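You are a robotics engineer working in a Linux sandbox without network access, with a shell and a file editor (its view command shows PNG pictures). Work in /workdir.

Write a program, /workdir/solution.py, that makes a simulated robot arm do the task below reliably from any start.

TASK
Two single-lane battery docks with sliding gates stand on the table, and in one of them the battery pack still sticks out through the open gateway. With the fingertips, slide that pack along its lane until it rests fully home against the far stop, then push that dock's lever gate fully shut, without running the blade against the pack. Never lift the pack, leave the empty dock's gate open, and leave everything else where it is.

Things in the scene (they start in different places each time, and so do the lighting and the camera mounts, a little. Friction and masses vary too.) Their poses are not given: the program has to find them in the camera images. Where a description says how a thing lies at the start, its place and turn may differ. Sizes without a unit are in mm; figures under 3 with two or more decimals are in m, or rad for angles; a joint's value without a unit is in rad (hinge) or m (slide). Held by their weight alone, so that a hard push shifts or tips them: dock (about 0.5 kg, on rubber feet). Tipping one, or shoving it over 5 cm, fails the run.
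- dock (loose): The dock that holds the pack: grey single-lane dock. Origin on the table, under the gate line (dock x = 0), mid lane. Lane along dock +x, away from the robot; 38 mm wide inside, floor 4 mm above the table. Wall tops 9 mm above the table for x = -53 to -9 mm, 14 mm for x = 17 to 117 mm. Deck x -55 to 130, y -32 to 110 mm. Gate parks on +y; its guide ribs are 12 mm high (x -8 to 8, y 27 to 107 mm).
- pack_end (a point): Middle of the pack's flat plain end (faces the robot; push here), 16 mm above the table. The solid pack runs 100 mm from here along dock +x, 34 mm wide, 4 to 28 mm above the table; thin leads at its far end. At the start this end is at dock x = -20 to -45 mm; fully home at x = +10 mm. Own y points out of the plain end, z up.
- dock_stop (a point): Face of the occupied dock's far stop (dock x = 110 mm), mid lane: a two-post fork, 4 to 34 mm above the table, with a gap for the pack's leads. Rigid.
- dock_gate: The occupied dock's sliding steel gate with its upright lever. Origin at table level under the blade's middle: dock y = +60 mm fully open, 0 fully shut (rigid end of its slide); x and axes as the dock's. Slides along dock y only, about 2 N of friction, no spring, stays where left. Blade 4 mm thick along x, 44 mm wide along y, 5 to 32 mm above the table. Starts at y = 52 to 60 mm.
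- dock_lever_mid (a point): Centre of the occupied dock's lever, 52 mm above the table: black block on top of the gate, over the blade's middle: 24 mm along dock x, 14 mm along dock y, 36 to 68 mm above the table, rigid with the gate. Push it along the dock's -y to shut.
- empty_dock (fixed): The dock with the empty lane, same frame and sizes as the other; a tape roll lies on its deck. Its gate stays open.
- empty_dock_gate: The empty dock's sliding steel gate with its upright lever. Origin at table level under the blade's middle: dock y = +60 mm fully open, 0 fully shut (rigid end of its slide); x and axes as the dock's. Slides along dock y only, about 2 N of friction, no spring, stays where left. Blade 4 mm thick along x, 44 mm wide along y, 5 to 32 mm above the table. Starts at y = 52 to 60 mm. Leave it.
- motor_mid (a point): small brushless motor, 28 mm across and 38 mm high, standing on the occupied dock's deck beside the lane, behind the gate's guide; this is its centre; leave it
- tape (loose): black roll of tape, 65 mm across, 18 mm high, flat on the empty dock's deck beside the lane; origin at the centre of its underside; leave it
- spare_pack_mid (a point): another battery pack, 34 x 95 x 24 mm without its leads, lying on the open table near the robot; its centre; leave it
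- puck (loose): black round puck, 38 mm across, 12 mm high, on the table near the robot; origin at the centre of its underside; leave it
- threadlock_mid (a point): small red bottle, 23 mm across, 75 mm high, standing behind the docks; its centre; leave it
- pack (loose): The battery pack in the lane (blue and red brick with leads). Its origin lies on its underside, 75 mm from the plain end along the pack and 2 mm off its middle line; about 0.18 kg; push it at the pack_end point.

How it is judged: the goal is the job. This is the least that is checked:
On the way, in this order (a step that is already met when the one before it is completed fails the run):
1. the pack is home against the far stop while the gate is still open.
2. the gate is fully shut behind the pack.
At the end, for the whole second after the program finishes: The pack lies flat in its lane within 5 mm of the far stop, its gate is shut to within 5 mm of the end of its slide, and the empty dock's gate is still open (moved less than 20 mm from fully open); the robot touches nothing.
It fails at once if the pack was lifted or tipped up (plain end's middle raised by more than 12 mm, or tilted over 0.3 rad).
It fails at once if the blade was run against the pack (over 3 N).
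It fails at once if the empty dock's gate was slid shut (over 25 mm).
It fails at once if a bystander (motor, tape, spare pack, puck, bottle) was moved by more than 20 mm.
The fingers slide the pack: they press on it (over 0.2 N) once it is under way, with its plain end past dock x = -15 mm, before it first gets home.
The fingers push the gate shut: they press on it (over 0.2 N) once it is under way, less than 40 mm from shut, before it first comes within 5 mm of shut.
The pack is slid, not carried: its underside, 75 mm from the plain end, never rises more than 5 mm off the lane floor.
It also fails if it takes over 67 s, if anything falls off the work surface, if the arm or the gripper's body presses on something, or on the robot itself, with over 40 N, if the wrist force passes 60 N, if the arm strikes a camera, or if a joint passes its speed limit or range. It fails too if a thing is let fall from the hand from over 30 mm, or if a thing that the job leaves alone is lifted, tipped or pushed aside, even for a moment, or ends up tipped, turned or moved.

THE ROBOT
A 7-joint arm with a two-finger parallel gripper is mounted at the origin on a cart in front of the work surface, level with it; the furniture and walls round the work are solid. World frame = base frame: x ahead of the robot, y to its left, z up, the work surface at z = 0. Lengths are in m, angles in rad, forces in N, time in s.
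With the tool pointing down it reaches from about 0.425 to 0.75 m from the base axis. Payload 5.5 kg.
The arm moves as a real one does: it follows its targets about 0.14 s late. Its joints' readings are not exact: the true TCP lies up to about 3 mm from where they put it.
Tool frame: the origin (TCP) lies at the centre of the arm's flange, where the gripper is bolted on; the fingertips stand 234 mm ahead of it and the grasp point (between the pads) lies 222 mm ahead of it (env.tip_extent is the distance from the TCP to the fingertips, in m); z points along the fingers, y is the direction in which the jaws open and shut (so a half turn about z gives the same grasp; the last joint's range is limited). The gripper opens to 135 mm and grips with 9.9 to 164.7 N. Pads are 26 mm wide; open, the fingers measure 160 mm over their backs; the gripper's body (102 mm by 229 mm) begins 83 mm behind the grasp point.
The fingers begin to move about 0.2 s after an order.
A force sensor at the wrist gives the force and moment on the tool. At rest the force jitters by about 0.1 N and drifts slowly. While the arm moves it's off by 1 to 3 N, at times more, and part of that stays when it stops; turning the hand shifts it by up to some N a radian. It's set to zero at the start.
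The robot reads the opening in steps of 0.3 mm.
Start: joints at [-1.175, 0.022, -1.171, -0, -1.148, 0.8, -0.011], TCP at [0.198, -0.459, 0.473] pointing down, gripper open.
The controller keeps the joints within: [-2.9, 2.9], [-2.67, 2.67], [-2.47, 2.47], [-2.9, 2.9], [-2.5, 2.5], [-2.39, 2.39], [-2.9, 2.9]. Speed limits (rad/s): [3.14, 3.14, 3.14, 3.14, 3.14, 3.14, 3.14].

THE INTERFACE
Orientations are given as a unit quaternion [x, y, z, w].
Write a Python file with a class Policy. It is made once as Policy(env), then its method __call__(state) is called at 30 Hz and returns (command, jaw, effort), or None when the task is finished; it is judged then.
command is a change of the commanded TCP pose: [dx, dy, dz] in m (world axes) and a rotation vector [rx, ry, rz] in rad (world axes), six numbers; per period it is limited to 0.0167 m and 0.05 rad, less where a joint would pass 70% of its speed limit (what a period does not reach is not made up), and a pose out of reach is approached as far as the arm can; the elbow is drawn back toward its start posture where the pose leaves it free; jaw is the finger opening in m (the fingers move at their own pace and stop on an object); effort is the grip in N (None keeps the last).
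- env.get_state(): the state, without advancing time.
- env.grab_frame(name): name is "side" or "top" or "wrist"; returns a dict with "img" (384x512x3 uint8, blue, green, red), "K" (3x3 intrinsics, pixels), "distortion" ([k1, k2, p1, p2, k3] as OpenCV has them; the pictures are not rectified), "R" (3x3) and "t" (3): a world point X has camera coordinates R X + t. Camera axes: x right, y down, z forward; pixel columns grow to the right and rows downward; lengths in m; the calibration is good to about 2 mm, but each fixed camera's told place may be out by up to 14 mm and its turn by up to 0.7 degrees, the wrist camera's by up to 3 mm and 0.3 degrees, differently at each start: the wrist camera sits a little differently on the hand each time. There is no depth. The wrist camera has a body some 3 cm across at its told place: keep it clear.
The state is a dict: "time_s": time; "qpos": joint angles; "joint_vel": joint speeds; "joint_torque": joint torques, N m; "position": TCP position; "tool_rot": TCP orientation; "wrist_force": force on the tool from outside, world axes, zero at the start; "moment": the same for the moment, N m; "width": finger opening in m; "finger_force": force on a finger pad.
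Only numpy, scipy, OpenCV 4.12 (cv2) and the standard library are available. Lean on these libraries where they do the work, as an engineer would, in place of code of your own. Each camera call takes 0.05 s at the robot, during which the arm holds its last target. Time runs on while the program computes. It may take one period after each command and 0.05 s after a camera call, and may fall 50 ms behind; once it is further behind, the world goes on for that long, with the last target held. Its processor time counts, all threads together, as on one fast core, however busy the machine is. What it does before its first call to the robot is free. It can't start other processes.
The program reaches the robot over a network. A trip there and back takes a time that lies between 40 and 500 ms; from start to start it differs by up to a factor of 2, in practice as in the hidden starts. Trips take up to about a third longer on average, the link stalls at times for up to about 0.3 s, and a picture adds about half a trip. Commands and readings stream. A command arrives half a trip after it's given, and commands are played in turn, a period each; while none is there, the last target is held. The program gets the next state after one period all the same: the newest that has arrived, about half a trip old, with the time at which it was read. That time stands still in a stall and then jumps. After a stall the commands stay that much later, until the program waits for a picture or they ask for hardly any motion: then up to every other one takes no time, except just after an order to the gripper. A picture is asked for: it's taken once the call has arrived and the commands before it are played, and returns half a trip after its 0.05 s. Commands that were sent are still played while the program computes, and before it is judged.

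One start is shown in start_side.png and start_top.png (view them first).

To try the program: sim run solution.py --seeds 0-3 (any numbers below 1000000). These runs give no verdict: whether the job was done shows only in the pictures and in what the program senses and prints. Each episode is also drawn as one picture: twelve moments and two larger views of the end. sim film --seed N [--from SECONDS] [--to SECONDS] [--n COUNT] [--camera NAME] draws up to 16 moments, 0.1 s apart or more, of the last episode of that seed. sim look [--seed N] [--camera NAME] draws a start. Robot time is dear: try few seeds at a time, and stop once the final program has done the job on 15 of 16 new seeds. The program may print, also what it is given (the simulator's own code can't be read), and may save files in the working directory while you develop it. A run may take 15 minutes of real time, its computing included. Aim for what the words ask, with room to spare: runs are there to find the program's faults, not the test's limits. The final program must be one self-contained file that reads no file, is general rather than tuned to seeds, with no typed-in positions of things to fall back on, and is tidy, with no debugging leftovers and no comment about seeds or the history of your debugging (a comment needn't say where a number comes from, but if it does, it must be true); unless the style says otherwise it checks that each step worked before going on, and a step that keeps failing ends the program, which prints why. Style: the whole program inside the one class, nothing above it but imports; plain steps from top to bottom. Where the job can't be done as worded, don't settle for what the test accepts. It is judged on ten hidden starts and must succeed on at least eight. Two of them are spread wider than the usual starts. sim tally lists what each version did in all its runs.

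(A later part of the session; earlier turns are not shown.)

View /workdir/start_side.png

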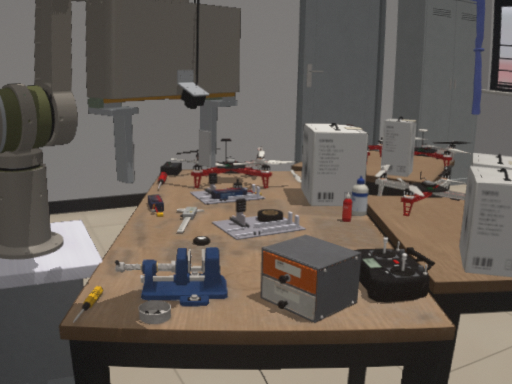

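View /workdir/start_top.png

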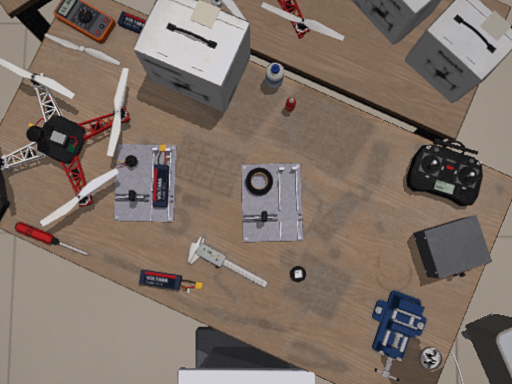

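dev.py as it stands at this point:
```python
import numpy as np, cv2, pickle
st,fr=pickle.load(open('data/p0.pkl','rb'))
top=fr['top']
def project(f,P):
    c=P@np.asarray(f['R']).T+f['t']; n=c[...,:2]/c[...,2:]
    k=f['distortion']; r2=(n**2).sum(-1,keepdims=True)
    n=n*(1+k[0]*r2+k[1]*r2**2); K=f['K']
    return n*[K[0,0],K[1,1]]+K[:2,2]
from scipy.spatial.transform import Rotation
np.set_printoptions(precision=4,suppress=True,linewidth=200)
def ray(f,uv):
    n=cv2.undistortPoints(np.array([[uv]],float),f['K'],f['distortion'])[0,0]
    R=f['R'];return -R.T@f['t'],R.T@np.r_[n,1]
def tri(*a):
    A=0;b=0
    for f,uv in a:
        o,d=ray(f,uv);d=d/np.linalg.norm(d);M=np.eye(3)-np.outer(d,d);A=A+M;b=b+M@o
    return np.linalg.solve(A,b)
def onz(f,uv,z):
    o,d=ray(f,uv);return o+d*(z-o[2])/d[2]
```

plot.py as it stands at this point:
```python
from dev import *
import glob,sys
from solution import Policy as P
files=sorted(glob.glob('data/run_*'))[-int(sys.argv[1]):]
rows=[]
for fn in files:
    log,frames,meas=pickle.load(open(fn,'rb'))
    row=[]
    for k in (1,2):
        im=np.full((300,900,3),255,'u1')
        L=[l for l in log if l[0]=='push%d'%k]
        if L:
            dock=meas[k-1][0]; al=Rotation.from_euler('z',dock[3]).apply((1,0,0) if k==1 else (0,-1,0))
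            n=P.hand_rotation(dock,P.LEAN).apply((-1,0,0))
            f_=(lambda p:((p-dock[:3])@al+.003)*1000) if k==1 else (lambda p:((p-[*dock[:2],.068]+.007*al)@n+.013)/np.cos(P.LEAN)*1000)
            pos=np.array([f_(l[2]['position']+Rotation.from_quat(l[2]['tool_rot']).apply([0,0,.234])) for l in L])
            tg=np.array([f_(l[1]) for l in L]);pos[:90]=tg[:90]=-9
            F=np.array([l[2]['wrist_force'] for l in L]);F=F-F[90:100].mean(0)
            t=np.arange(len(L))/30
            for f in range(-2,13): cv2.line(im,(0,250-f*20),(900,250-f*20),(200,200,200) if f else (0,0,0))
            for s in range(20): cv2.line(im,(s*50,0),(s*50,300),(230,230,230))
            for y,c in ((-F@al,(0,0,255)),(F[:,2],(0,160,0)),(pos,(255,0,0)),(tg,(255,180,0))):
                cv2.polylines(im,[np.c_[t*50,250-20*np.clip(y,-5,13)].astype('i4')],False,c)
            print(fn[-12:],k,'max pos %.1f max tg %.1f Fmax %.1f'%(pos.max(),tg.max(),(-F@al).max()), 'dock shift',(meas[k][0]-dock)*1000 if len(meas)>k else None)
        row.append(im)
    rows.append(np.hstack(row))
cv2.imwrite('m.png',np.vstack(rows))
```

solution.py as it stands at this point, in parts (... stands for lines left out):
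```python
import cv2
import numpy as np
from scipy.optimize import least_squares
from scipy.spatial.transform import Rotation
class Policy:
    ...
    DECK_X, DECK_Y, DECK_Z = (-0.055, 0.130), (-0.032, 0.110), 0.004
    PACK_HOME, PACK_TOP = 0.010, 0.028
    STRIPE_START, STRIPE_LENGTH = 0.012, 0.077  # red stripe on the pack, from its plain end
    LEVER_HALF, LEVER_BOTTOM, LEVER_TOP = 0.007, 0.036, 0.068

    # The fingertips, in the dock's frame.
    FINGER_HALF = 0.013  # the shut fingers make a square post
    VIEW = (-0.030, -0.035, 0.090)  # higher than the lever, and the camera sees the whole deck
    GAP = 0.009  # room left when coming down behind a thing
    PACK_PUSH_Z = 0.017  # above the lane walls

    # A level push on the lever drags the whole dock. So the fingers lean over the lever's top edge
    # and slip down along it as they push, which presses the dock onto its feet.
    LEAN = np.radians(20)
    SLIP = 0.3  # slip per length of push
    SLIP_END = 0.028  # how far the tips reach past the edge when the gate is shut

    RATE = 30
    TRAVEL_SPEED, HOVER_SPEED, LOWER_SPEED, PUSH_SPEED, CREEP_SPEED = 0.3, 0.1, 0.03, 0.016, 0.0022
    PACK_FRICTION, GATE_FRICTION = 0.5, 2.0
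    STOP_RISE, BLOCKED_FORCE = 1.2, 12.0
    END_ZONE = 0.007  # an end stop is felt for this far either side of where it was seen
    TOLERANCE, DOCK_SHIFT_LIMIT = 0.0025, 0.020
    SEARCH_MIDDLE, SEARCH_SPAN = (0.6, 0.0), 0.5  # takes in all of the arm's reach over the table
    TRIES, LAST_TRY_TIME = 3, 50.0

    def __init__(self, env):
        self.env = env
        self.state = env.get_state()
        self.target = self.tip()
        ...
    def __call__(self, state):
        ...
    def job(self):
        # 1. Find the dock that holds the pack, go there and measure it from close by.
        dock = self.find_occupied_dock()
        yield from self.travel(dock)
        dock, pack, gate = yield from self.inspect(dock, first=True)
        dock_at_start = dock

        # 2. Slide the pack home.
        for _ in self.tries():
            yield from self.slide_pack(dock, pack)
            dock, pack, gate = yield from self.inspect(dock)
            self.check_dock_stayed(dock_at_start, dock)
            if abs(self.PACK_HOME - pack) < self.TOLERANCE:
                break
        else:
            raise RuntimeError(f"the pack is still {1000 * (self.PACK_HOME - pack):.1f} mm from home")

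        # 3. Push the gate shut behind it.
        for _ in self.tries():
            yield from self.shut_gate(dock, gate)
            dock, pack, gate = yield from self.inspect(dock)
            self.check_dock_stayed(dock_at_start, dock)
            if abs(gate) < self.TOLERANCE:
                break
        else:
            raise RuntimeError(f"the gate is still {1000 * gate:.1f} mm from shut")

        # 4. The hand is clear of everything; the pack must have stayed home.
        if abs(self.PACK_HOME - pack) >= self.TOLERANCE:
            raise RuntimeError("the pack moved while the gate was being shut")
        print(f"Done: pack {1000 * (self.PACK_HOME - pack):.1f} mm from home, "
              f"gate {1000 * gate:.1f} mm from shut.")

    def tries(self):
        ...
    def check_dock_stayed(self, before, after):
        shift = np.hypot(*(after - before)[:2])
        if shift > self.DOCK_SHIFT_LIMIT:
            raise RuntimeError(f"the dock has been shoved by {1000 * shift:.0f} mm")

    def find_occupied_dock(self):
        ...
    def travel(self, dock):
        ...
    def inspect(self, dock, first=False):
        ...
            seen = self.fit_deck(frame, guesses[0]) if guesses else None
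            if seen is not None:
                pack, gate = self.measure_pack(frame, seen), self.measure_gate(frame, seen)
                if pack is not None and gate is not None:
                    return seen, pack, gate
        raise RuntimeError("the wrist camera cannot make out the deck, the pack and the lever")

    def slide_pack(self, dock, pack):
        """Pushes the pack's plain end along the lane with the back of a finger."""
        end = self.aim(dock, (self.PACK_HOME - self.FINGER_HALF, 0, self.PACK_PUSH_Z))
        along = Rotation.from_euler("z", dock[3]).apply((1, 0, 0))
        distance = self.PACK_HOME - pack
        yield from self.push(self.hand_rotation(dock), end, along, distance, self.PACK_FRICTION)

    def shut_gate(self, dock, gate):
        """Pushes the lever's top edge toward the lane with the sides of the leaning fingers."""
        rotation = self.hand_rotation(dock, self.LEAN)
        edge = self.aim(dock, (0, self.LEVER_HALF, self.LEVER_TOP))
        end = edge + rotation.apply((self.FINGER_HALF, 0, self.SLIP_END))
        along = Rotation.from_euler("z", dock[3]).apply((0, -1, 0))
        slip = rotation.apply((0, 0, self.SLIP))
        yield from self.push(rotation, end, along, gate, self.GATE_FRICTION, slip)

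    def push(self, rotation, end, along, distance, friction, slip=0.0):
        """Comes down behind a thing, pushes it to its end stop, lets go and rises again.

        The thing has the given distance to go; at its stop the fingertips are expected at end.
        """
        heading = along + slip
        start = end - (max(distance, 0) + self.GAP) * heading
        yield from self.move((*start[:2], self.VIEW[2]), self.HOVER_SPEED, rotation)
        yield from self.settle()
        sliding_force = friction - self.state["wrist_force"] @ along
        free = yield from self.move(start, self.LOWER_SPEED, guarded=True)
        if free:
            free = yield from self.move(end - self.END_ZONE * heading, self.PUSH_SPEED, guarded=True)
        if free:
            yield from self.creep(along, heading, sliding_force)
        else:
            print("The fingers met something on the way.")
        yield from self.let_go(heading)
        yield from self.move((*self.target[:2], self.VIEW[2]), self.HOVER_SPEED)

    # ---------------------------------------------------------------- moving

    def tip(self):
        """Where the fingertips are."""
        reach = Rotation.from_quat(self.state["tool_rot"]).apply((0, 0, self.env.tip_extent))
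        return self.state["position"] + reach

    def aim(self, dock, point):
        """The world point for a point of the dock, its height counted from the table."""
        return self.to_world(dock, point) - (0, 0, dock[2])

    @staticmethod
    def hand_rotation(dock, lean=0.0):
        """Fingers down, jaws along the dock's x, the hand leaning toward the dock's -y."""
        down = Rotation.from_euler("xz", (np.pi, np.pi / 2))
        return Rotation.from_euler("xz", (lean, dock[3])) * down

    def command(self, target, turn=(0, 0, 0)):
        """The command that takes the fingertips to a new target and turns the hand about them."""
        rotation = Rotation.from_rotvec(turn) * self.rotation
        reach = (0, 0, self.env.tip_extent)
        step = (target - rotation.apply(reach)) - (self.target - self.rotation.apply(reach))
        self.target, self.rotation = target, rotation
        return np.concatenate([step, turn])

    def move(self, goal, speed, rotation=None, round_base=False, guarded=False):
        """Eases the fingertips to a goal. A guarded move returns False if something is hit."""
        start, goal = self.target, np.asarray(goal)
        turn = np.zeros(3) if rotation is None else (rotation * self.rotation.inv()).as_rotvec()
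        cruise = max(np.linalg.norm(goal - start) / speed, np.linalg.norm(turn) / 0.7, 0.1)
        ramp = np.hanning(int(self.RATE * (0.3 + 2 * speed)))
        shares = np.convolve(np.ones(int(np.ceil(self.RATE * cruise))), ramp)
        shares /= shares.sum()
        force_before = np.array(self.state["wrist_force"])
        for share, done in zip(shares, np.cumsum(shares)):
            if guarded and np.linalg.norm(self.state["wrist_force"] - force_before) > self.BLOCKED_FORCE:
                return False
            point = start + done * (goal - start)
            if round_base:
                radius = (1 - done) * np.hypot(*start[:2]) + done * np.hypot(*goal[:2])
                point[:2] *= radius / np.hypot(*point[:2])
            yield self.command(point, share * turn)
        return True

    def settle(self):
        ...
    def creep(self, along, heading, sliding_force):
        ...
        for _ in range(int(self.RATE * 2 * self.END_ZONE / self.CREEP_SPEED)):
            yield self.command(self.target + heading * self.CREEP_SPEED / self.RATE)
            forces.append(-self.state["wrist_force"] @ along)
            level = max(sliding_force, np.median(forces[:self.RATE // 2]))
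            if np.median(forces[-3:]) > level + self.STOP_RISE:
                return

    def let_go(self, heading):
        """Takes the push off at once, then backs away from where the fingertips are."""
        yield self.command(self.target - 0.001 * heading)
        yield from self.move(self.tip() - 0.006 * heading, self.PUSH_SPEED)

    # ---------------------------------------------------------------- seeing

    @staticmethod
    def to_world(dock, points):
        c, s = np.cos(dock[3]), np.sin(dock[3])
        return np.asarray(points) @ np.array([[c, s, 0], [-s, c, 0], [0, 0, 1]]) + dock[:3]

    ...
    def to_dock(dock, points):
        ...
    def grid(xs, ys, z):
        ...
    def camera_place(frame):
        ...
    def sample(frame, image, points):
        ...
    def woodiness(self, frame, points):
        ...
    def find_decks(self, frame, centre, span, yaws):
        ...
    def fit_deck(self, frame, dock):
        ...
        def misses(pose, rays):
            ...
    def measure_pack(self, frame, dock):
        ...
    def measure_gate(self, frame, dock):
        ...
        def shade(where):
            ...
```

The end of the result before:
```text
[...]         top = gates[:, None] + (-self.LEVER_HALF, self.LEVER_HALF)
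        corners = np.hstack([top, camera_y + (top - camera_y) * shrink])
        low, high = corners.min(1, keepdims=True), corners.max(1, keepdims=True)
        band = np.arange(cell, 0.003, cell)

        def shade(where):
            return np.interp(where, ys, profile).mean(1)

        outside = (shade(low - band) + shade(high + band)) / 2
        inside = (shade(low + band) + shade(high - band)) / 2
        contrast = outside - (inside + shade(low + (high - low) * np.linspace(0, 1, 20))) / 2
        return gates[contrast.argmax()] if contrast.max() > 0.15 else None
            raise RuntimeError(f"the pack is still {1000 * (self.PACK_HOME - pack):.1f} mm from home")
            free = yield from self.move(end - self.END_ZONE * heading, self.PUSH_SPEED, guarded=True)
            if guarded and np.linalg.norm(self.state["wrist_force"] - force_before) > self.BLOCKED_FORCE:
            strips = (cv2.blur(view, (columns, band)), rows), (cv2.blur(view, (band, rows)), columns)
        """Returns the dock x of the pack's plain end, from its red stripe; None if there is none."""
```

```bash
cd /workdir; python3 - <<'E'
s=open('solution.py').read()
def rep(a,b):
    global s
    assert s.count(a)==1,a
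    s=s.replace(a,b)
rep("# takes in all of the arm's reach over the table","# square of the table searched for the docks")
rep('''    TRAVEL_SPEED, HOVER_SPEED, LOWER_SPEED, PUSH_SPEED, CREEP_SPEED = 0.3, 0.1, 0.03, 0.016, 0.0022
''','''    TRAVEL_SPEED, HOVER_SPEED, LOWER_SPEED = 0.3, 0.1, 0.03
    PUSH_SPEED, CREEP_SPEED = 0.016, 0.0022
''')
rep('''            if guarded and np.linalg.norm(self.state["wrist_force"] - force_before) > self.BLOCKED_FORCE:
''','''            force = np.linalg.norm(self.state["wrist_force"] - force_before)
            if guarded and force > self.BLOCKED_FORCE:
''')
rep('''        print(f"Done: pack {1000 * (self.PACK_HOME - pack):.1f} mm from home, "
              f"gate {1000 * gate:.1f} mm from shut.")
''','''        print(f"Done: pack {1000 * abs(self.PACK_HOME - pack):.1f} mm from home, "
              f"gate {1000 * abs(gate):.1f} mm from shut, dock moved {1000 * shift:.1f} mm.")
''')
rep('''            self.check_dock_stayed(dock_at_start, dock)
            if abs(gate)''','''            shift = self.check_dock_stayed(dock_at_start, dock)
            if abs(gate)''')
rep('''after):
        shift = np.hypot''','''after):
        """Returns how far the dock has moved; ends the job if that is too far."""
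        shift = np.hypot''')
rep('''{1000 * shift:.0f} mm")
''','''{1000 * shift:.0f} mm")
        return shift
''')
open('solution.py','w').write(s)
E
sim run solution.py --seeds 1000-1003
```

```text
seed 1000: ran (35.43 s, 0.26 s of it while the program computed)
  peaks (forces smoothed over 0.04 s; joint_speed as a share of its limit): {'wrist_N': 9.24, 'joint_speed': 0.32}
  printed:
    Done: pack 0.2 mm from home, gate 0.3 mm from shut, dock moved 0.2 mm.
seed 1001: ran (34.84 s, 0.27 s of it while the program computed)
  peaks (forces smoothed over 0.04 s; joint_speed as a share of its limit): {'wrist_N': 10.92, 'joint_speed': 0.27}
  printed:
    Done: pack 0.1 mm from home, gate 1.3 mm from shut, dock moved 0.5 mm.
seed 1002: ran (35.68 s, 0.3 s of it while the program computed)
  peaks (forces smoothed over 0.04 s; joint_speed as a share of its limit): {'wrist_N': 8.74, 'joint_speed': 0.31}
  printed:
    Done: pack 0.1 mm from home, gate 1.3 mm from shut, dock moved 0.3 mm.
seed 1003: ran (36.65 s, 0.33 s of it while the program computed)
  peaks (forces smoothed over 0.04 s; joint_speed as a share of its limit): {'wrist_N': 12.87, 'joint_speed': 0.28}
  printed:
    Done: pack 0.4 mm from home, gate 0.3 mm from shut, dock moved 0.2 mm.
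seed 1000 drawn, picture: /workdir/pics/film_16_1000.png
seed 1001 drawn, picture: /workdir/pics/film_16_1001.png
seed 1002 drawn, picture: /workdir/pics/film_16_1002.png
seed 1003 drawn, picture: /workdir/pics/film_16_1003.png
4 run
```

View /workdir/pics/film_16_1001.png

```bash
cd /workdir; sim film --seed 1001 --from 11 --to 33 --n 12 --camera wrist
```

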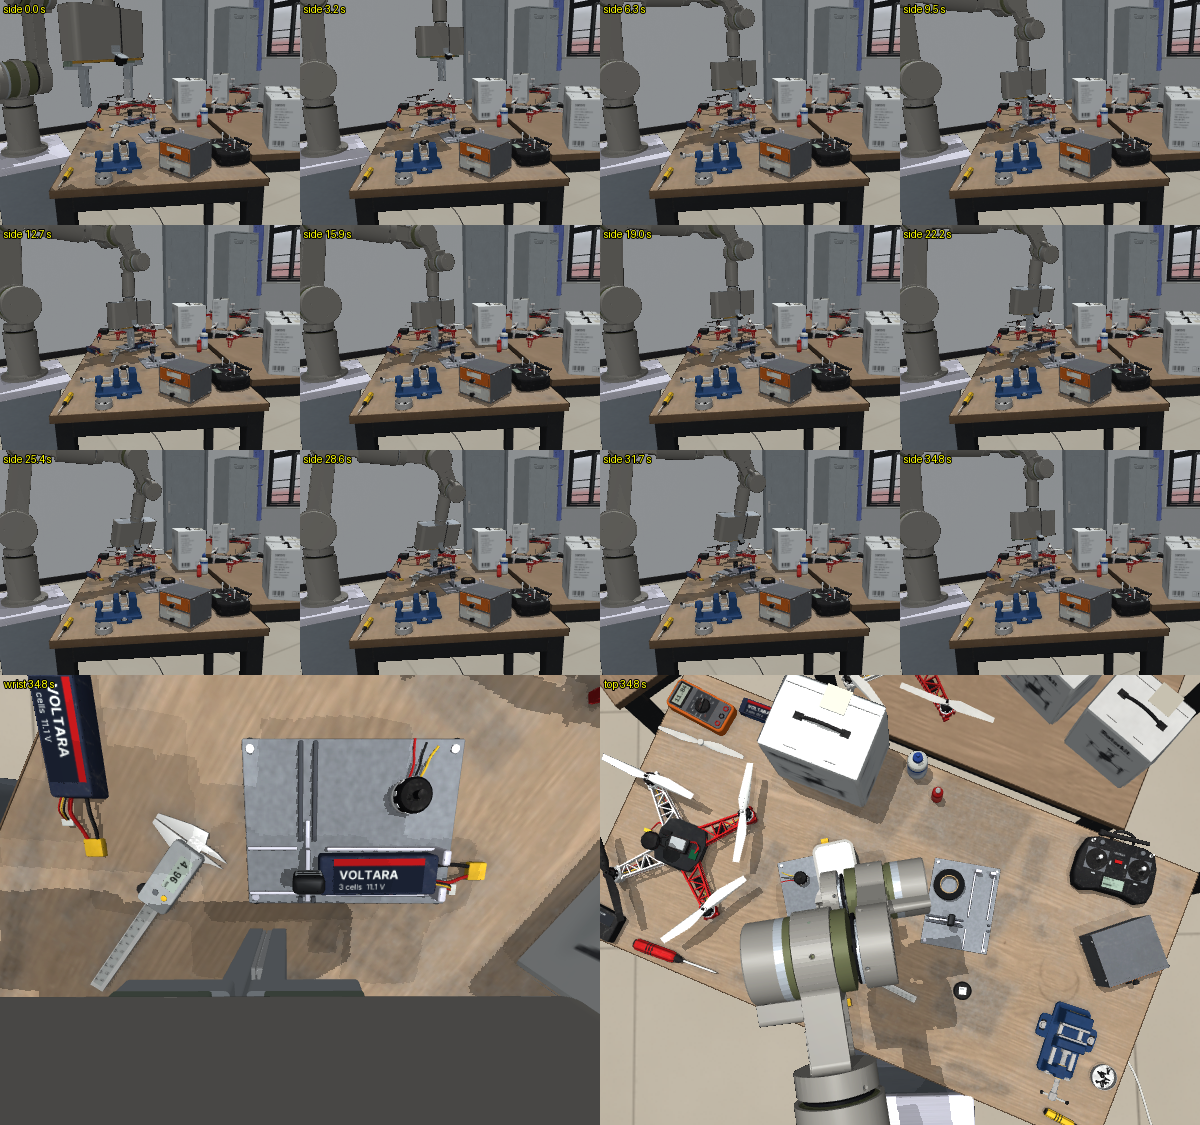

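```text
picture: /workdir/pics/part_0_1001.png
```

View /workdir/pics/part_0_1001.png

```bash
cd /workdir; sim run solution.py --seeds 1004-1009
```

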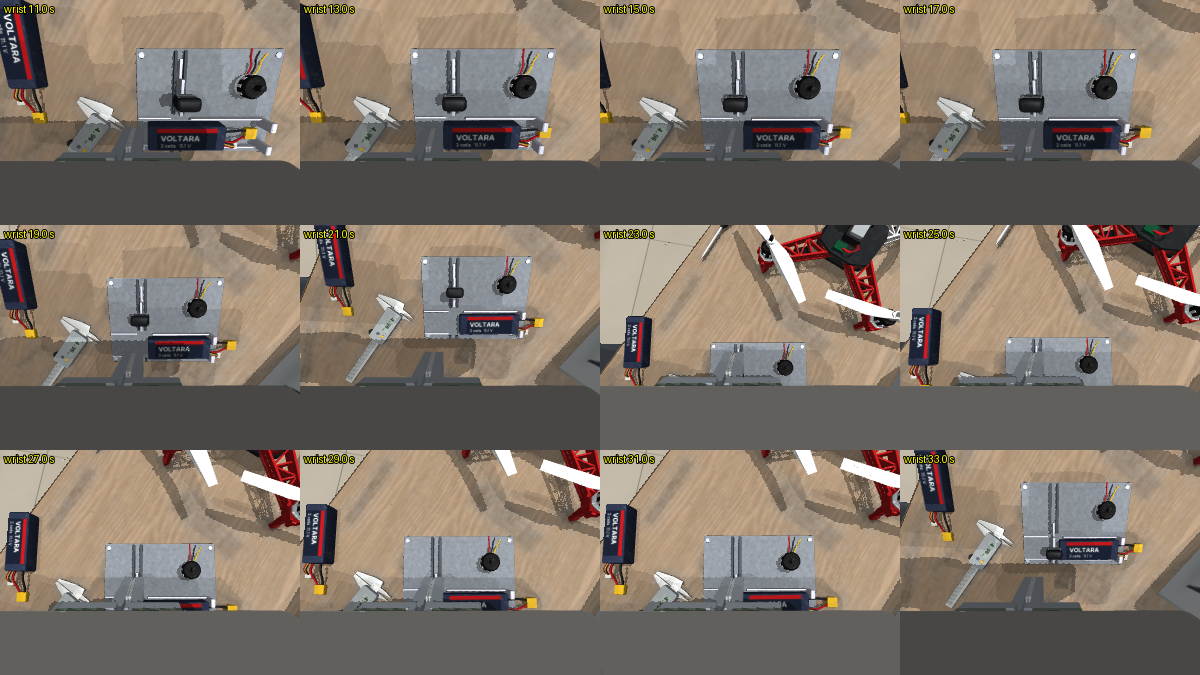

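```text
seed 1004: ran (35.5 s, 0.14 s of it while the program computed)
  peaks (forces smoothed over 0.04 s; joint_speed as a share of its limit): {'wrist_N': 9.81, 'joint_speed': 0.27}
  printed:
    Done: pack 0.4 mm from home, gate 1.0 mm from shut, dock moved 0.8 mm.
seed 1005: ran (38.66 s, 0.18 s of it while the program computed)
  peaks (forces smoothed over 0.04 s; joint_speed as a share of its limit): {'wrist_N': 12.53, 'joint_speed': 0.33}
  printed:
    Done: pack 0.3 mm from home, gate 0.3 mm from shut, dock moved 0.2 mm.
seed 1006: ran (38.95 s, 0.2 s of it while the program computed)
  peaks (forces smoothed over 0.04 s; joint_speed as a share of its limit): {'wrist_N': 10.45, 'joint_speed': 0.32}
  printed:
    Done: pack 0.3 mm from home, gate 0.3 mm from shut, dock moved 0.3 mm.
seed 1007: ran (37.67 s, 0.23 s of it while the program computed)
  peaks (forces smoothed over 0.04 s; joint_speed as a share of its limit): {'wrist_N': 6.36, 'joint_speed': 0.33}
  printed:
    Done: pack 0.4 mm from home, gate 0.8 mm from shut, dock moved 0.9 mm.
seed 1008: ran (37.98 s, 0.23 s of it while the program computed)
  peaks (forces smoothed over 0.04 s; joint_speed as a share of its limit): {'wrist_N': 9.08, 'joint_speed': 0.22}
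  printed:
    Done: pack 0.1 mm from home, gate 0.8 mm from shut, dock moved 0.6 mm.
seed 1009: stopped at 10.80 s: the force at the wrist passed 60 N (10.8 s, 0.27 s of it while the program computed)
  peaks (forces smoothed over 0.04 s; joint_speed as a share of its limit): {'wrist_N': 60.84, 'joint_speed': 0.33}
  printed:
    The fingers met something on the way.
seed 1004 drawn, picture: /workdir/pics/film_22_1004.png
seed 1005 drawn, picture: /workdir/pics/film_22_1005.png
seed 1006 drawn, picture: /workdir/pics/film_22_1006.png
seed 1007 drawn, picture: /workdir/pics/film_22_1007.png
seed 1008 drawn, picture: /workdir/pics/film_22_1008.png
seed 1009 drawn, picture: /workdir/pics/film_22_1009.png
6 run
```

View /workdir/pics/film_22_1009.png

```bash
cd /workdir; sim film --seed 1009 --from 6.5 --to 10.8 --n 8 --camera wrist
```

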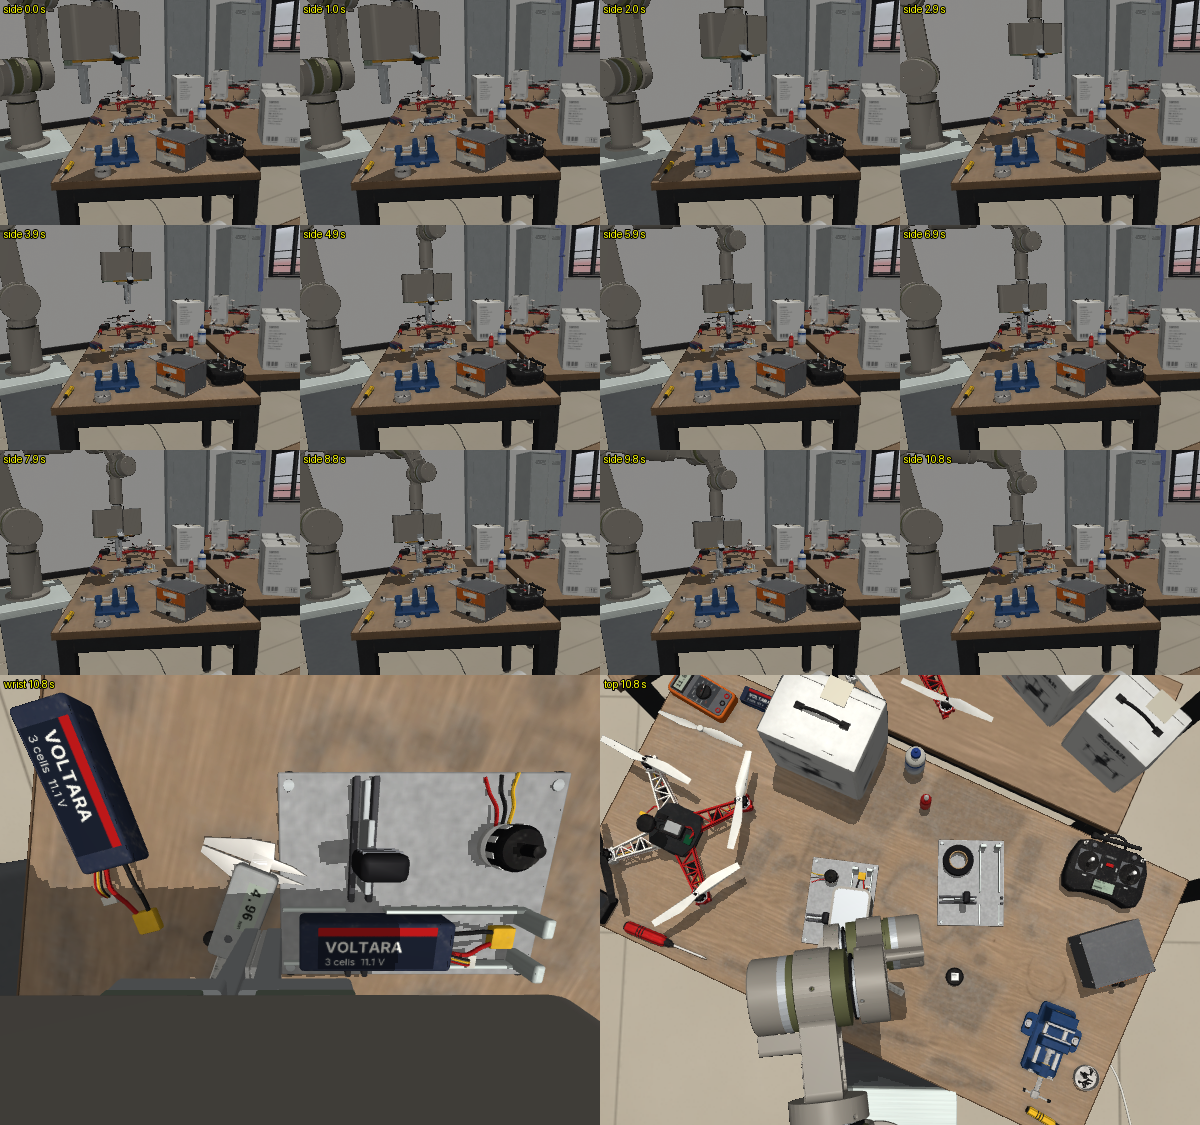

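```text
picture: /workdir/pics/part_1_1009.png
```

View /workdir/pics/part_1_1009.png

```bash
cd /workdir; python3 -c "
from dev import *
d,top,fr,log=pickle.load(open('data/p1_0.pkl','rb'))
import glob
up=lambda a,s:cv2.resize(a,None,fx=s,fy=s,interpolation=cv2.INTER_CUBIC)
a=up(fr[1][2]['img'][195:250,175:235],14)
b=up(cv2.imread('pics/film_22_1009.png')[800:1000,170:370],3.85)
cv2.imwrite('z.png',np.hstack([a,b]))
"
```

View /workdir/z.png

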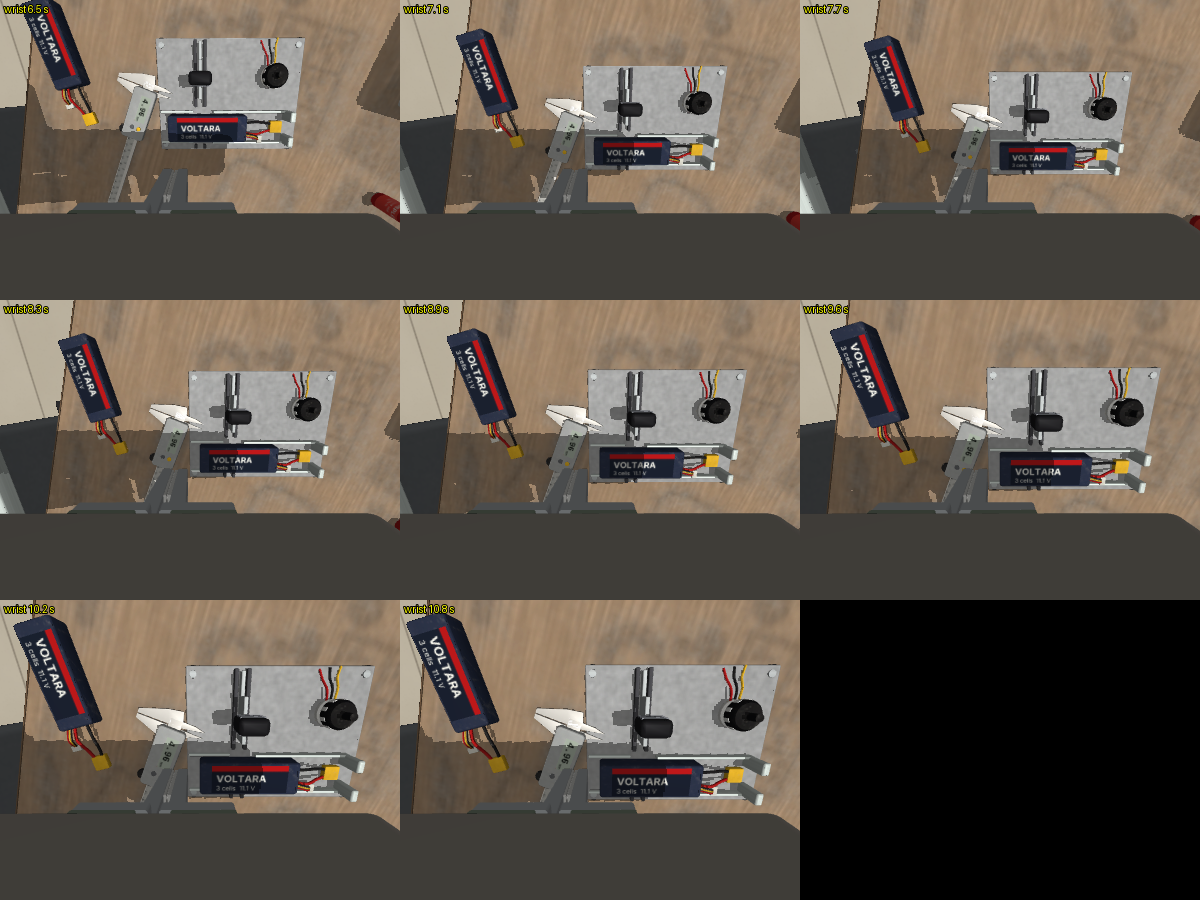

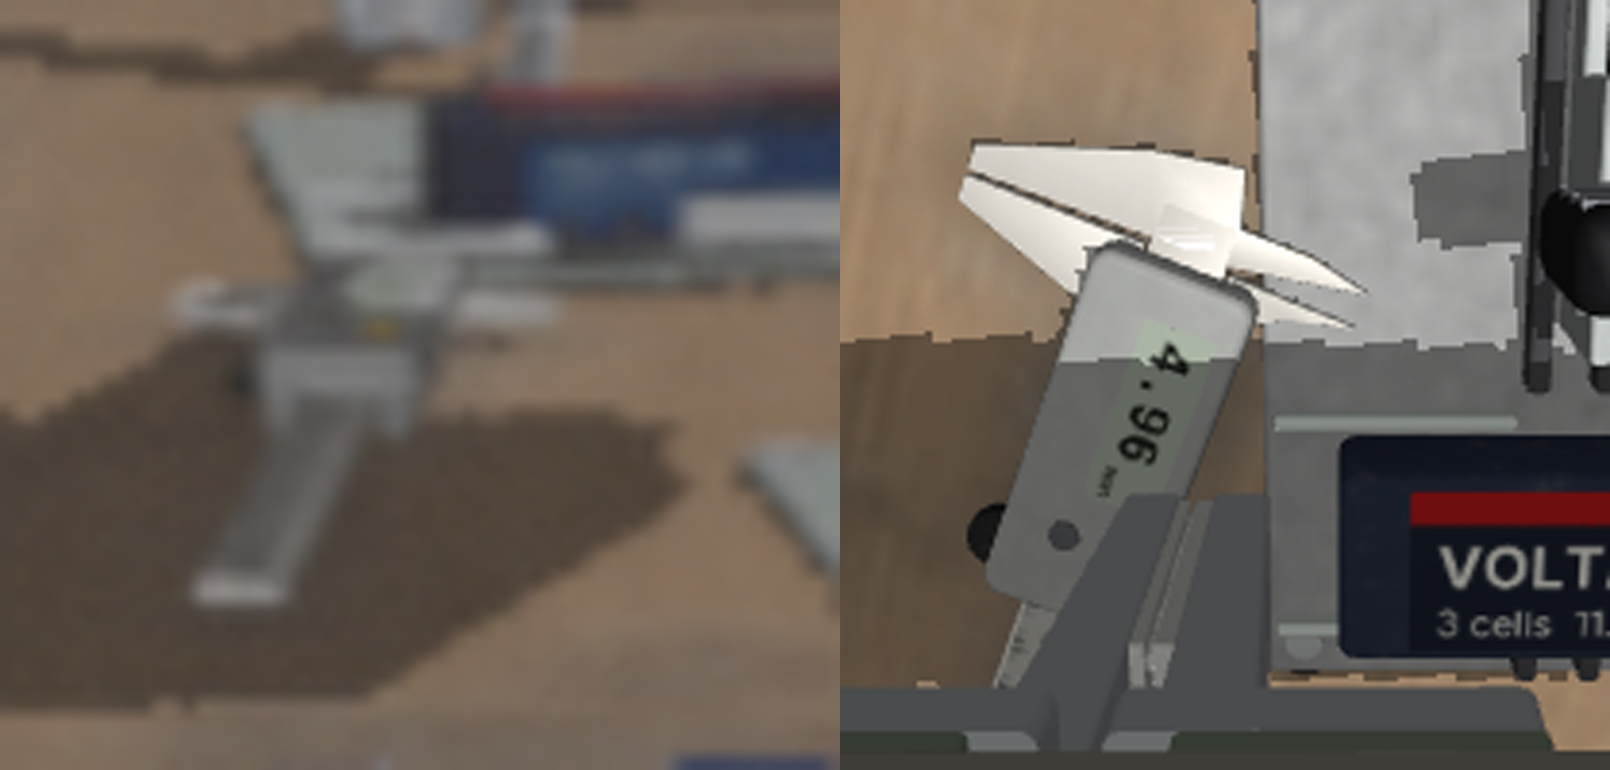

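```bash
cd /workdir; python3 - <<'E'
s=open('solution.py').read()
def rep(a,b):
    global s
    assert s.count(a)==1,a
    s=s.replace(a,b)
rep('''    PACK_PUSH_Z = 0.017  # above the lane walls
''','''    PACK_PUSH_Z = 0.018  # above the lane walls
    FEEL_FROM_Z = 0.031  # below this the fingers may meet things that lie in front of the dock
''')
rep("STOP_RISE, BLOCKED_FORCE = 1.2, 12.0","STOP_RISE, TOUCH_FORCE, BLOCKED_FORCE = 1.2, 2.5, 12.0")
a=s.index('    def slide_pack');b=s.index('    # ---------------------------------------------------------------- moving')
s=s[:a]+'''    def slide_pack(self, dock, pack):
        """Pushes the pack's plain end along the lane with the back of a finger."""
        along = Rotation.from_euler("z", dock[3]).apply((1, 0, 0))
        start_x = pack - self.GAP - self.FINGER_HALF
        over_deck = start_x - self.FINGER_HALF > self.DECK_X[0]
        start = self.aim(dock, (start_x, 0, self.PACK_PUSH_Z if over_deck else self.FEEL_FROM_Z))
        if (yield from self.come_down(start, self.hand_rotation(dock))):
            yield from self.feel_down(self.PACK_PUSH_Z)
            end = self.aim(dock, (self.PACK_HOME - self.FINGER_HALF, 0, self.target[2]))
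            yield from self.push(end, along, along, self.PACK_FRICTION)
        yield from self.rise()

    def shut_gate(self, dock, gate):
        """Pushes the lever's top edge toward the lane with the sides of the leaning fingers."""
        along = Rotation.from_euler("z", dock[3]).apply((0, -1, 0))
        rotation = self.hand_rotation(dock, self.LEAN)
        heading = along + rotation.apply((0, 0, self.SLIP))
        edge = self.aim(dock, (0, self.LEVER_HALF, self.LEVER_TOP))
        end = edge + rotation.apply((self.FINGER_HALF, 0, self.SLIP_END))
        if (yield from self.come_down(end - (max(gate, 0) + self.GAP) * heading, rotation)):
            yield from self.push(end, along, heading, self.GATE_FRICTION)
        yield from self.rise()

    def come_down(self, point, rotation):
        """Comes straight down to a point; returns False if something is in the way."""
        yield from self.move((*point[:2], self.VIEW[2]), self.HOVER_SPEED, rotation)
        yield from self.settle()
        if not (yield from self.move(point, self.LOWER_SPEED, guarded=True)):
            print("The fingers met something on the way down.")
            yield from self.back_off((0, 0, 0.002))
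            return False
        yield from self.settle()
        return True

    def feel_down(self, height):
        """Sinks slowly to a height, or to just above whatever is touched before that."""
        limit = self.state["wrist_force"][2] + self.TOUCH_FORCE
        while self.target[2] > height:
            yield self.command(self.target - (0, 0, self.CREEP_SPEED / self.RATE))
            if self.state["wrist_force"][2] > limit:
                print(f"Something {1000 * self.tip()[2]:.0f} mm high lies in front of the lane.")
                yield from self.back_off((0, 0, 0.0015))
                for _ in range(self.RATE):
                    yield np.zeros(6)
                return

    def push(self, end, along, heading, friction):
        """Pushes a thing to its end stop and lets go of it.

        The thing slides in the direction along while the fingertips follow the heading; they are
        expected to be at end when it meets its stop.
        """
        sliding_force = friction - self.state["wrist_force"] @ along
        if (yield from self.move(end - self.END_ZONE * heading, self.PUSH_SPEED, guarded=True)):
            yield from self.creep(along, heading, sliding_force)
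        else:
            print("The push was blocked short of the end stop.")
        yield from self.back_off(-0.001 * heading)
        yield from self.move(self.target - 0.005 * heading, self.PUSH_SPEED)

    def rise(self):
        yield from self.move((*self.target[:2], self.VIEW[2]), self.HOVER_SPEED)

'''+s[b:]
a=s.index('    def let_go');b=s.index('    # ---------------------------------------------------------------- seeing')
s=s[:a]+'''    def back_off(self, offset):
        """Takes the force off at once: draws the target back to the fingertips plus an offset."""
        goal = self.tip() + offset
        periods = int(np.linalg.norm(goal - self.target) / 0.005) + 1
        for point in np.linspace(self.target, goal, periods + 1)[1:]:
            yield self.command(point)

'''+s[b:]
open('solution.py','w').write(s)
w=open('wrap.txt').read()
w=w.replace('''    def push(self,*a,**k):
        self.phase='push%d'%len(self.meas)
        return (yield from super().push(*a,**k))''','''    def come_down(self,*a,**k):
        self.phase='push%d'%len(self.meas)
        return (yield from super().come_down(*a,**k))''')
open('wrap.txt','w').write(w)
s=open('plot.py').read()
s=s.replace('t*50','t*40').replace('s*50','s*40').replace('range(20)','range(23)')
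open('plot.py','w').write(s)
E
cat solution.py wrap.txt > dbg.py; sim run dbg.py --seeds 1009; python3 plot.py 1; python3 -c "
from dev import *
import glob
np.set_printoptions(precision=2)
for fn in sorted(glob.glob('data/run_*'))[-1:]:
  log,frames,meas=pickle.load(open(fn,'rb'))
  dock=meas[0][0];R=Rotation.from_euler('z',-dock[3])
  for ph,t,s in [l for l in log if l[0]=='push1'][130:400:4]:
      print(round(s['time_s'],1),R.apply(t-[*dock[:2],0])*1000,R.apply(s['position']+Rotation.from_quat(s['tool_rot']).apply([0,0,.234])-[*dock[:2],0])*1000,R.apply(s['wrist_force']))
"
```

```text
seed 1009: stopped at 16.82 s: the force at the wrist passed 60 N (16.82 s, 0.27 s of it while the program computed)
  peaks (forces smoothed over 0.04 s; joint_speed as a share of its limit): {'wrist_N': 60.16, 'joint_speed': 0.33}
  printed:
    t=5.6 dock [ 4.907e+02  5.630e+01 -2.000e-01] yaw -5.82 pack -41.75 gate 60.00
    The push was blocked short of the end stop.
seed 1009 drawn, picture: /workdir/pics/film_23_1009.png
1 run
16001615.pkl 1 max pos -5.3 max tg -5.0 Fmax 1.3 dock shift [-0.01    0.1997  0.1721 -0.0606]
16001615.pkl 2 max pos 41.1 max tg 39.9 Fmax 1.2 dock shift [-0.0377  0.0788 -0.006  -0.5876]
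10.6 [-48.75   0.    17.  ] [-50.83  -0.56  21.65] [-0.46 -0.83  0.03]
10.7 [-46.63  -0.    17.  ] [-50.89  -0.5   18.7 ] [-0.35 -0.2  -0.12]
10.8 [-44.5  -0.   17. ] [-50.96  -0.29  17.86] [-0.48 -0.8  -0.03]
11.0 [-42.38   0.    17.  ] [-50.78  -0.21  17.03] [-0.32 -0.77  0.38]
11.1 [-40.26   0.    17.  ] [-50.77  -0.21  15.42] [-0.46 -0.89  0.35]
11.2 [-38.13   0.    17.  ] [-47.83   0.61  14.88] [-0.87 -0.9  -0.1 ]
11.4 [-36.01   0.    17.  ] [-43.44   1.6   16.32] [-0.29 -0.91  0.03]
11.5 [-33.89   0.    17.  ] [-42.1    0.85  16.91] [-0.6 -0.8 -0. ]
11.6 [-31.76   0.    17.  ] [-40.92   0.37  17.11] [-0.85 -0.6  -0.56]
11.8 [-29.64   0.    17.  ] [-37.97  -0.27  17.37] [-0.83 -0.67 -0.17]
11.9 [-27.52  -0.    17.  ] [-35.56  -0.47  17.48] [-0.88 -0.79 -0.18]
12.0 [-25.39  -0.    17.  ] [-34.37  -0.51  17.51] [-0.87 -0.84 -0.15]
12.2 [-23.27   0.    17.  ] [-31.35  -0.54  17.54] [-0.8  -0.81 -0.32]
12.3 [-21.15   0.    17.  ] [-29.26  -0.53  17.54] [-0.85 -0.79 -0.36]
12.4 [-19.02   0.    17.  ] [-27.37  -0.53  17.55] [-0.87 -0.83 -0.34]
12.5 [-16.9   0.   17. ] [-26.45  -0.53  17.55] [-0.74 -1.07 -0.43]
12.7 [-14.78   0.    17.  ] [-23.18   0.14  17.56] [-0.64 -1.01  0.14]
12.9 [-12.65   0.    17.  ] [-21.05   0.14  17.55] [-1.15 -0.55  0.06]
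13.0 [-10.64   0.    17.  ] [-19.07   0.15  17.55] [-0.91 -1.04 -0.03]
13.1 [-10.   0.  17.] [-16.94   0.15  17.55] [-0.98 -0.76  0.1 ]
13.2 [-10.   0.  17.] [-16.15   0.14  17.55] [-0.98 -0.81  0.32]
13.3 [-10.   0.  17.] [-13.23   0.14  17.55] [-1.08 -0.78 -0.02]
13.5 [-10.   0.  17.] [-10.94   0.15  17.55] [-1.   -0.67  0.53]
13.7 [-9.99  0.   17.  ] [-10.24   0.14  17.55] [-1.14 -0.74  0.69]
13.8 [-9.42  0.   17.  ] [-10.15   0.14  17.55] [-1.09 -0.81  0.52]
13.9 [-8.34  0.   17.  ] [-10.12   0.15  17.55] [-1.15 -0.78  0.5 ]
14.1 [-8.  0. 17.] [-10.09   0.16  17.55] [-1.01 -0.74  0.51]
14.2 [-9.02  0.   17.  ] [-9.84  0.22 17.55] [-1.12 -0.81  0.63]
14.3 [-10.01   0.03  17.08] [-9.02  0.34 17.52] [-1.02 -0.55  0.72]
14.5 [-11.97   0.09  17.24] [-8.36  0.06 17.52] [-1.01 -0.57  0.54]
14.5 [-13.94   0.14  17.39] [-8.35  0.05 17.51] [-1.02 -0.71  0.26]
14.7 [-15.64   0.19  17.53] [-8.34  0.05 17.52] [-0.88 -0.54  0.35]
14.9 [-15.92   0.2   17.55] [-8.87 -0.09 17.48] [-0.27 -0.55 -0.06]
14.9 [-15.92   0.2   17.98] [-10.42  -0.48  17.59] [-0.35 -0.68 -0.12]
15.1 [-15.92   0.2   22.82] [-14.53  -1.53  17.76] [-0.82 -0.79  0.06]
15.2 [-15.92   0.2   34.04] [-15.61  -1.07  18.09] [-0.74 -0.7  -0.07]
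15.3 [-15.92   0.2   47.19] [-15.91  -0.53  18.17] [-0.59 -0.64 -0.13]
15.5 [-15.92   0.2   60.36] [-16.2   -0.71  18.87] [-0.46 -1.    0.23]
15.7 [-15.92   0.2   73.51] [-16.32  -0.64  23.9 ] [ 0.14 -0.52 -0.92]
15.8 [-15.92   0.2   84.73] [-16.14  -0.51  37.65] [-0.69 -0.55  0.51]
15.9 [-15.92   0.2   89.57] [-15.69  -0.38  50.89] [-0.42  0.11  0.02]
16.0 [-15.92   0.2   90.  ] [-15.63  -0.36  63.68] [-0.25 -1.09  0.11]
```

```bash
cd /workdir; python3 - <<'E'
s=open('solution.py').read()
def rep(a,b):
    global s
    assert s.count(a)==1,a
    s=s.replace(a,b)
rep('''    FEEL_FROM_Z = 0.031  # below this the fingers may meet things that lie in front of the dock
''','''    FEEL_FROM_Z = 0.031  # below this the fingers may meet things that lie in front of the dock
    CLEARANCE = 0.003  # kept above the lowest height that was felt to be free
''')
rep('''            yield from self.feel_down(self.PACK_PUSH_Z)
''','''            if not over_deck:
                yield from self.feel_down(self.PACK_PUSH_Z)
''')
a=s.index('    def feel_down');b=s.index('    def push')
s=s[:a]+'''    def feel_down(self, height):
        """Sinks slowly to a height or until something is touched, then lifts a little.

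        The lift also keeps the fingertips from dipping, as they do when a push follows a descent.
        """
        limit = self.state["wrist_force"][2] + self.TOUCH_FORCE
        while self.target[2] > height and self.state["wrist_force"][2] < limit:
            yield self.command(self.target - (0, 0, self.CREEP_SPEED / self.RATE))
        if self.target[2] > height:
            print(f"Something {1000 * self.tip()[2]:.0f} mm high lies in front of the lane.")
            yield from self.back_off((0, 0, self.CLEARANCE))
        else:
            yield from self.move(self.target + (0, 0, self.CLEARANCE), self.PUSH_SPEED)
        for _ in range(self.RATE):
            yield np.zeros(6)

'''+s[b:]
open('solution.py','w').write(s)
w=open('wrap.txt').read()
w=w.replace("if r is None:","if r is None or np.linalg.norm(state['wrist_force'])>35:")
open('wrap.txt','w').write(w)
E
cat > zlog.py <<'E'
from dev import *
import glob,sys
np.set_printoptions(precision=2)
for fn in sorted(glob.glob('data/run_*'))[-1:]:
  log,frames,meas=pickle.load(open(fn,'rb'))
  dock=meas[0][0];R=Rotation.from_euler('z',-dock[3])
  for ph,t,s in [l for l in log if l[0]=='push1'][int(sys.argv[1]):int(sys.argv[2]):3]:
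      print(round(s['time_s'],1),R.apply(t-[*dock[:2],0])*1000,R.apply(s['position']+Rotation.from_quat(s['tool_rot']).apply([0,0,.234])-[*dock[:2],0])*1000,R.apply(s['wrist_force']))
E
cat solution.py wrap.txt > dbg.py; sim run dbg.py --seeds 1009; python3 plot.py 1; python3 zlog.py 280 440
```

```text
seed 1009: ran (45.03 s, 0.27 s of it while the program computed)
  peaks (forces smoothed over 0.04 s; joint_speed as a share of its limit): {'wrist_N': 9.27, 'joint_speed': 0.33}
  printed:
    t=5.6 dock [ 4.907e+02  5.630e+01 -2.000e-01] yaw -5.82 pack -41.75 gate 60.00
    t=29.1 dock [ 4.907e+02  5.640e+01 -3.000e-01] yaw -5.82 pack 9.75 gate 59.75
    t=43.2 dock [ 4.908e+02  5.640e+01 -4.000e-01] yaw -5.82 pack 9.88 gate 1.25
    Done: pack 0.1 mm from home, gate 1.3 mm from shut, dock moved 0.1 mm.
seed 1009 drawn, picture: /workdir/pics/film_24_1009.png
1 run
86428895.pkl 1 max pos 2.6 max tg 3.9 Fmax 7.0 dock shift [ 0.0848  0.0318 -0.0732  0.0179]
86428895.pkl 2 max pos -1.9 max tg -1.4 Fmax 7.8 dock shift [ 0.0078  0.0161 -0.0629 -0.0001]
15.4 [-63.75   0.    19.27] [-63.49  -0.74  20.6 ] [-0.12 -0.36  0.  ]
15.4 [-63.75   0.    19.05] [-63.44  -0.73  20.53] [-0.42 -0.59  0.19]
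15.5 [-63.75   0.    18.83] [-63.51  -0.75  20.38] [-0.34 -0.48  0.16]
15.7 [-63.75   0.    18.61] [-63.56  -0.76  20.23] [-0.38 -0.35  0.21]
15.7 [-63.75   0.    18.39] [-63.63  -0.78  20.03] [ 0.01 -0.21 -0.03]
15.8 [-63.75   0.    18.17] [-63.72  -0.8   19.7 ] [-0.56 -0.26 -0.03]
15.9 [-63.75   0.    17.95] [-63.95  -0.85  19.35] [-0.41 -0.55 -0.07]
16.0 [-63.75   0.    18.05] [-63.71  -0.8   18.99] [-0.2  -0.39  0.05]
16.1 [-63.75   0.    18.96] [-63.74  -0.8   18.84] [-0.48 -0.47 -0.01]
16.2 [-63.75   0.    20.35] [-63.63  -0.78  18.73] [-0.52 -0.42 -0.03]
16.3 [-63.75   0.    20.93] [-63.4   -0.72  18.7 ] [-0.5  -0.5  -0.19]
16.4 [-63.75   0.    20.95] [-63.4   -0.72  18.67] [-0.46 -0.34 -0.09]
16.5 [-63.75   0.    20.95] [-63.4   -0.72  18.67] [-0.59 -0.44 -0.04]
16.6 [-63.75   0.    20.95] [-63.4   -0.72  18.67] [-0.53 -0.5  -0.08]
16.8 [-63.75   0.    20.95] [-63.4   -0.72  18.67] [-0.54 -0.46 -0.02]
16.8 [-63.75   0.    20.95] [-63.4   -0.72  18.67] [-0.62 -0.44 -0.1 ]
16.9 [-63.75   0.    20.95] [-63.4   -0.72  18.67] [-0.51 -0.37  0.02]
17.0 [-63.75   0.    20.95] [-63.13  -0.66  19.06] [-0.34 -0.3  -0.14]
17.1 [-63.75   0.    20.95] [-62.88  -0.6   19.72] [ 0.1  -0.61 -0.17]
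17.3 [-63.75   0.    20.95] [-63.78  -0.81  20.22] [-0.55 -0.53  0.01]
17.3 [-63.75   0.    20.95] [-63.83  -0.82  20.38] [-0.68 -0.38 -0.04]
17.4 [-63.75   0.    20.95] [-63.95  -0.85  20.49] [-0.62 -0.47 -0.16]
17.5 [-63.44   0.    20.95] [-64.02  -0.87  20.54] [-0.6  -0.42 -0.14]
17.6 [-62.15  -0.    20.95] [-64.08  -0.89  20.57] [-0.69 -0.4  -0.08]
17.7 [-60.56   0.    20.95] [-64.01  -0.87  20.72] [-0.6  -0.32 -0.31]
17.9 [-58.96   0.    20.95] [-63.73  -0.8   21.22] [-0.66 -0.27  0.08]
17.9 [-57.36   0.    20.95] [-63.72  -0.8   21.25] [-0.79 -0.39 -0.15]
18.1 [-55.77   0.    20.95] [-62.45  -0.5   22.54] [-0.73 -0.53 -0.24]
18.1 [-54.17   0.    20.95] [-61.59  -0.29  24.05] [-0.69 -0.5   0.71]
18.2 [-52.57   0.    20.95] [-61.14  -0.18  24.26] [-0.06 -0.44  0.34]
18.3 [-50.98  -0.    20.95] [-59.16   0.29  23.27] [-0.4  -0.25  0.08]
18.4 [-49.38   0.    20.95] [-58.08   0.55  22.83] [-0.2  -0.34 -0.04]
18.6 [-47.78  -0.    20.95] [-55.32   0.33  21.96] [-0.66 -0.65 -0.13]
18.6 [-46.19   0.    20.95] [-53.71  -0.01  21.74] [-0.51 -0.7   0.04]
18.7 [-44.59   0.    20.95] [-52.13  -0.28  21.62] [-0.72 -0.71 -0.15]
18.9 [-43.     0.    20.95] [-50.29  -0.53  21.53] [-0.96 -0.52  0.56]
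19.0 [-41.4   -0.    20.95] [-48.58  -0.62  21.51] [-0.79 -0.52  0.33]
19.1 [-39.8   -0.    20.95] [-47.05  -0.65  21.51] [-0.82 -0.39  0.36]
19.1 [-38.21  -0.    20.95] [-45.56  -0.67  21.51] [-0.52 -0.67  0.4 ]
19.2 [-36.61   0.    20.95] [-44.08  -0.67  21.51] [-0.83 -0.74  0.22]
19.4 [-35.01   0.    20.95] [-42.08  -0.6   21.51] [-0.86 -1.03  0.22]
19.4 [-33.42   0.    20.95] [-40.76   0.02  21.48] [-1.02 -0.31  0.23]
19.5 [-31.82   0.    20.95] [-39.44   0.06  21.48] [-0.97 -0.68  0.15]
19.6 [-30.22  -0.    20.95] [-37.83   0.07  21.48] [-0.76 -0.61  0.17]
19.8 [-28.63   0.    20.95] [-35.96   0.07  21.48] [-0.9  -0.59  0.19]
19.9 [-27.03   0.    20.95] [-34.23   0.07  21.48] [-0.77 -0.6   0.42]
19.9 [-25.43   0.    20.95] [-33.3    0.07  21.48] [-0.5  -0.67  0.09]
20.0 [-23.84   0.    20.95] [-31.44   0.07  21.48] [-0.99 -0.64  0.02]
20.1 [-22.24   0.    20.95] [-29.71   0.07  21.48] [-1.06 -0.76  0.21]
20.2 [-20.64  -0.    20.95] [-28.24   0.07  21.48] [-1.05 -0.51  0.24]
20.3 [-19.05   0.    20.95] [-26.78   0.07  21.48] [-0.96 -0.56  0.08]
20.4 [-17.45   0.    20.95] [-24.79   0.07  21.48] [-0.76 -0.68  0.04]
20.6 [-15.85   0.    20.95] [-23.19   0.07  21.48] [-0.69 -0.59  0.45]
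20.6 [-14.26   0.    20.95] [-22.39   0.07  21.48] [-0.84 -0.57  0.22]
```

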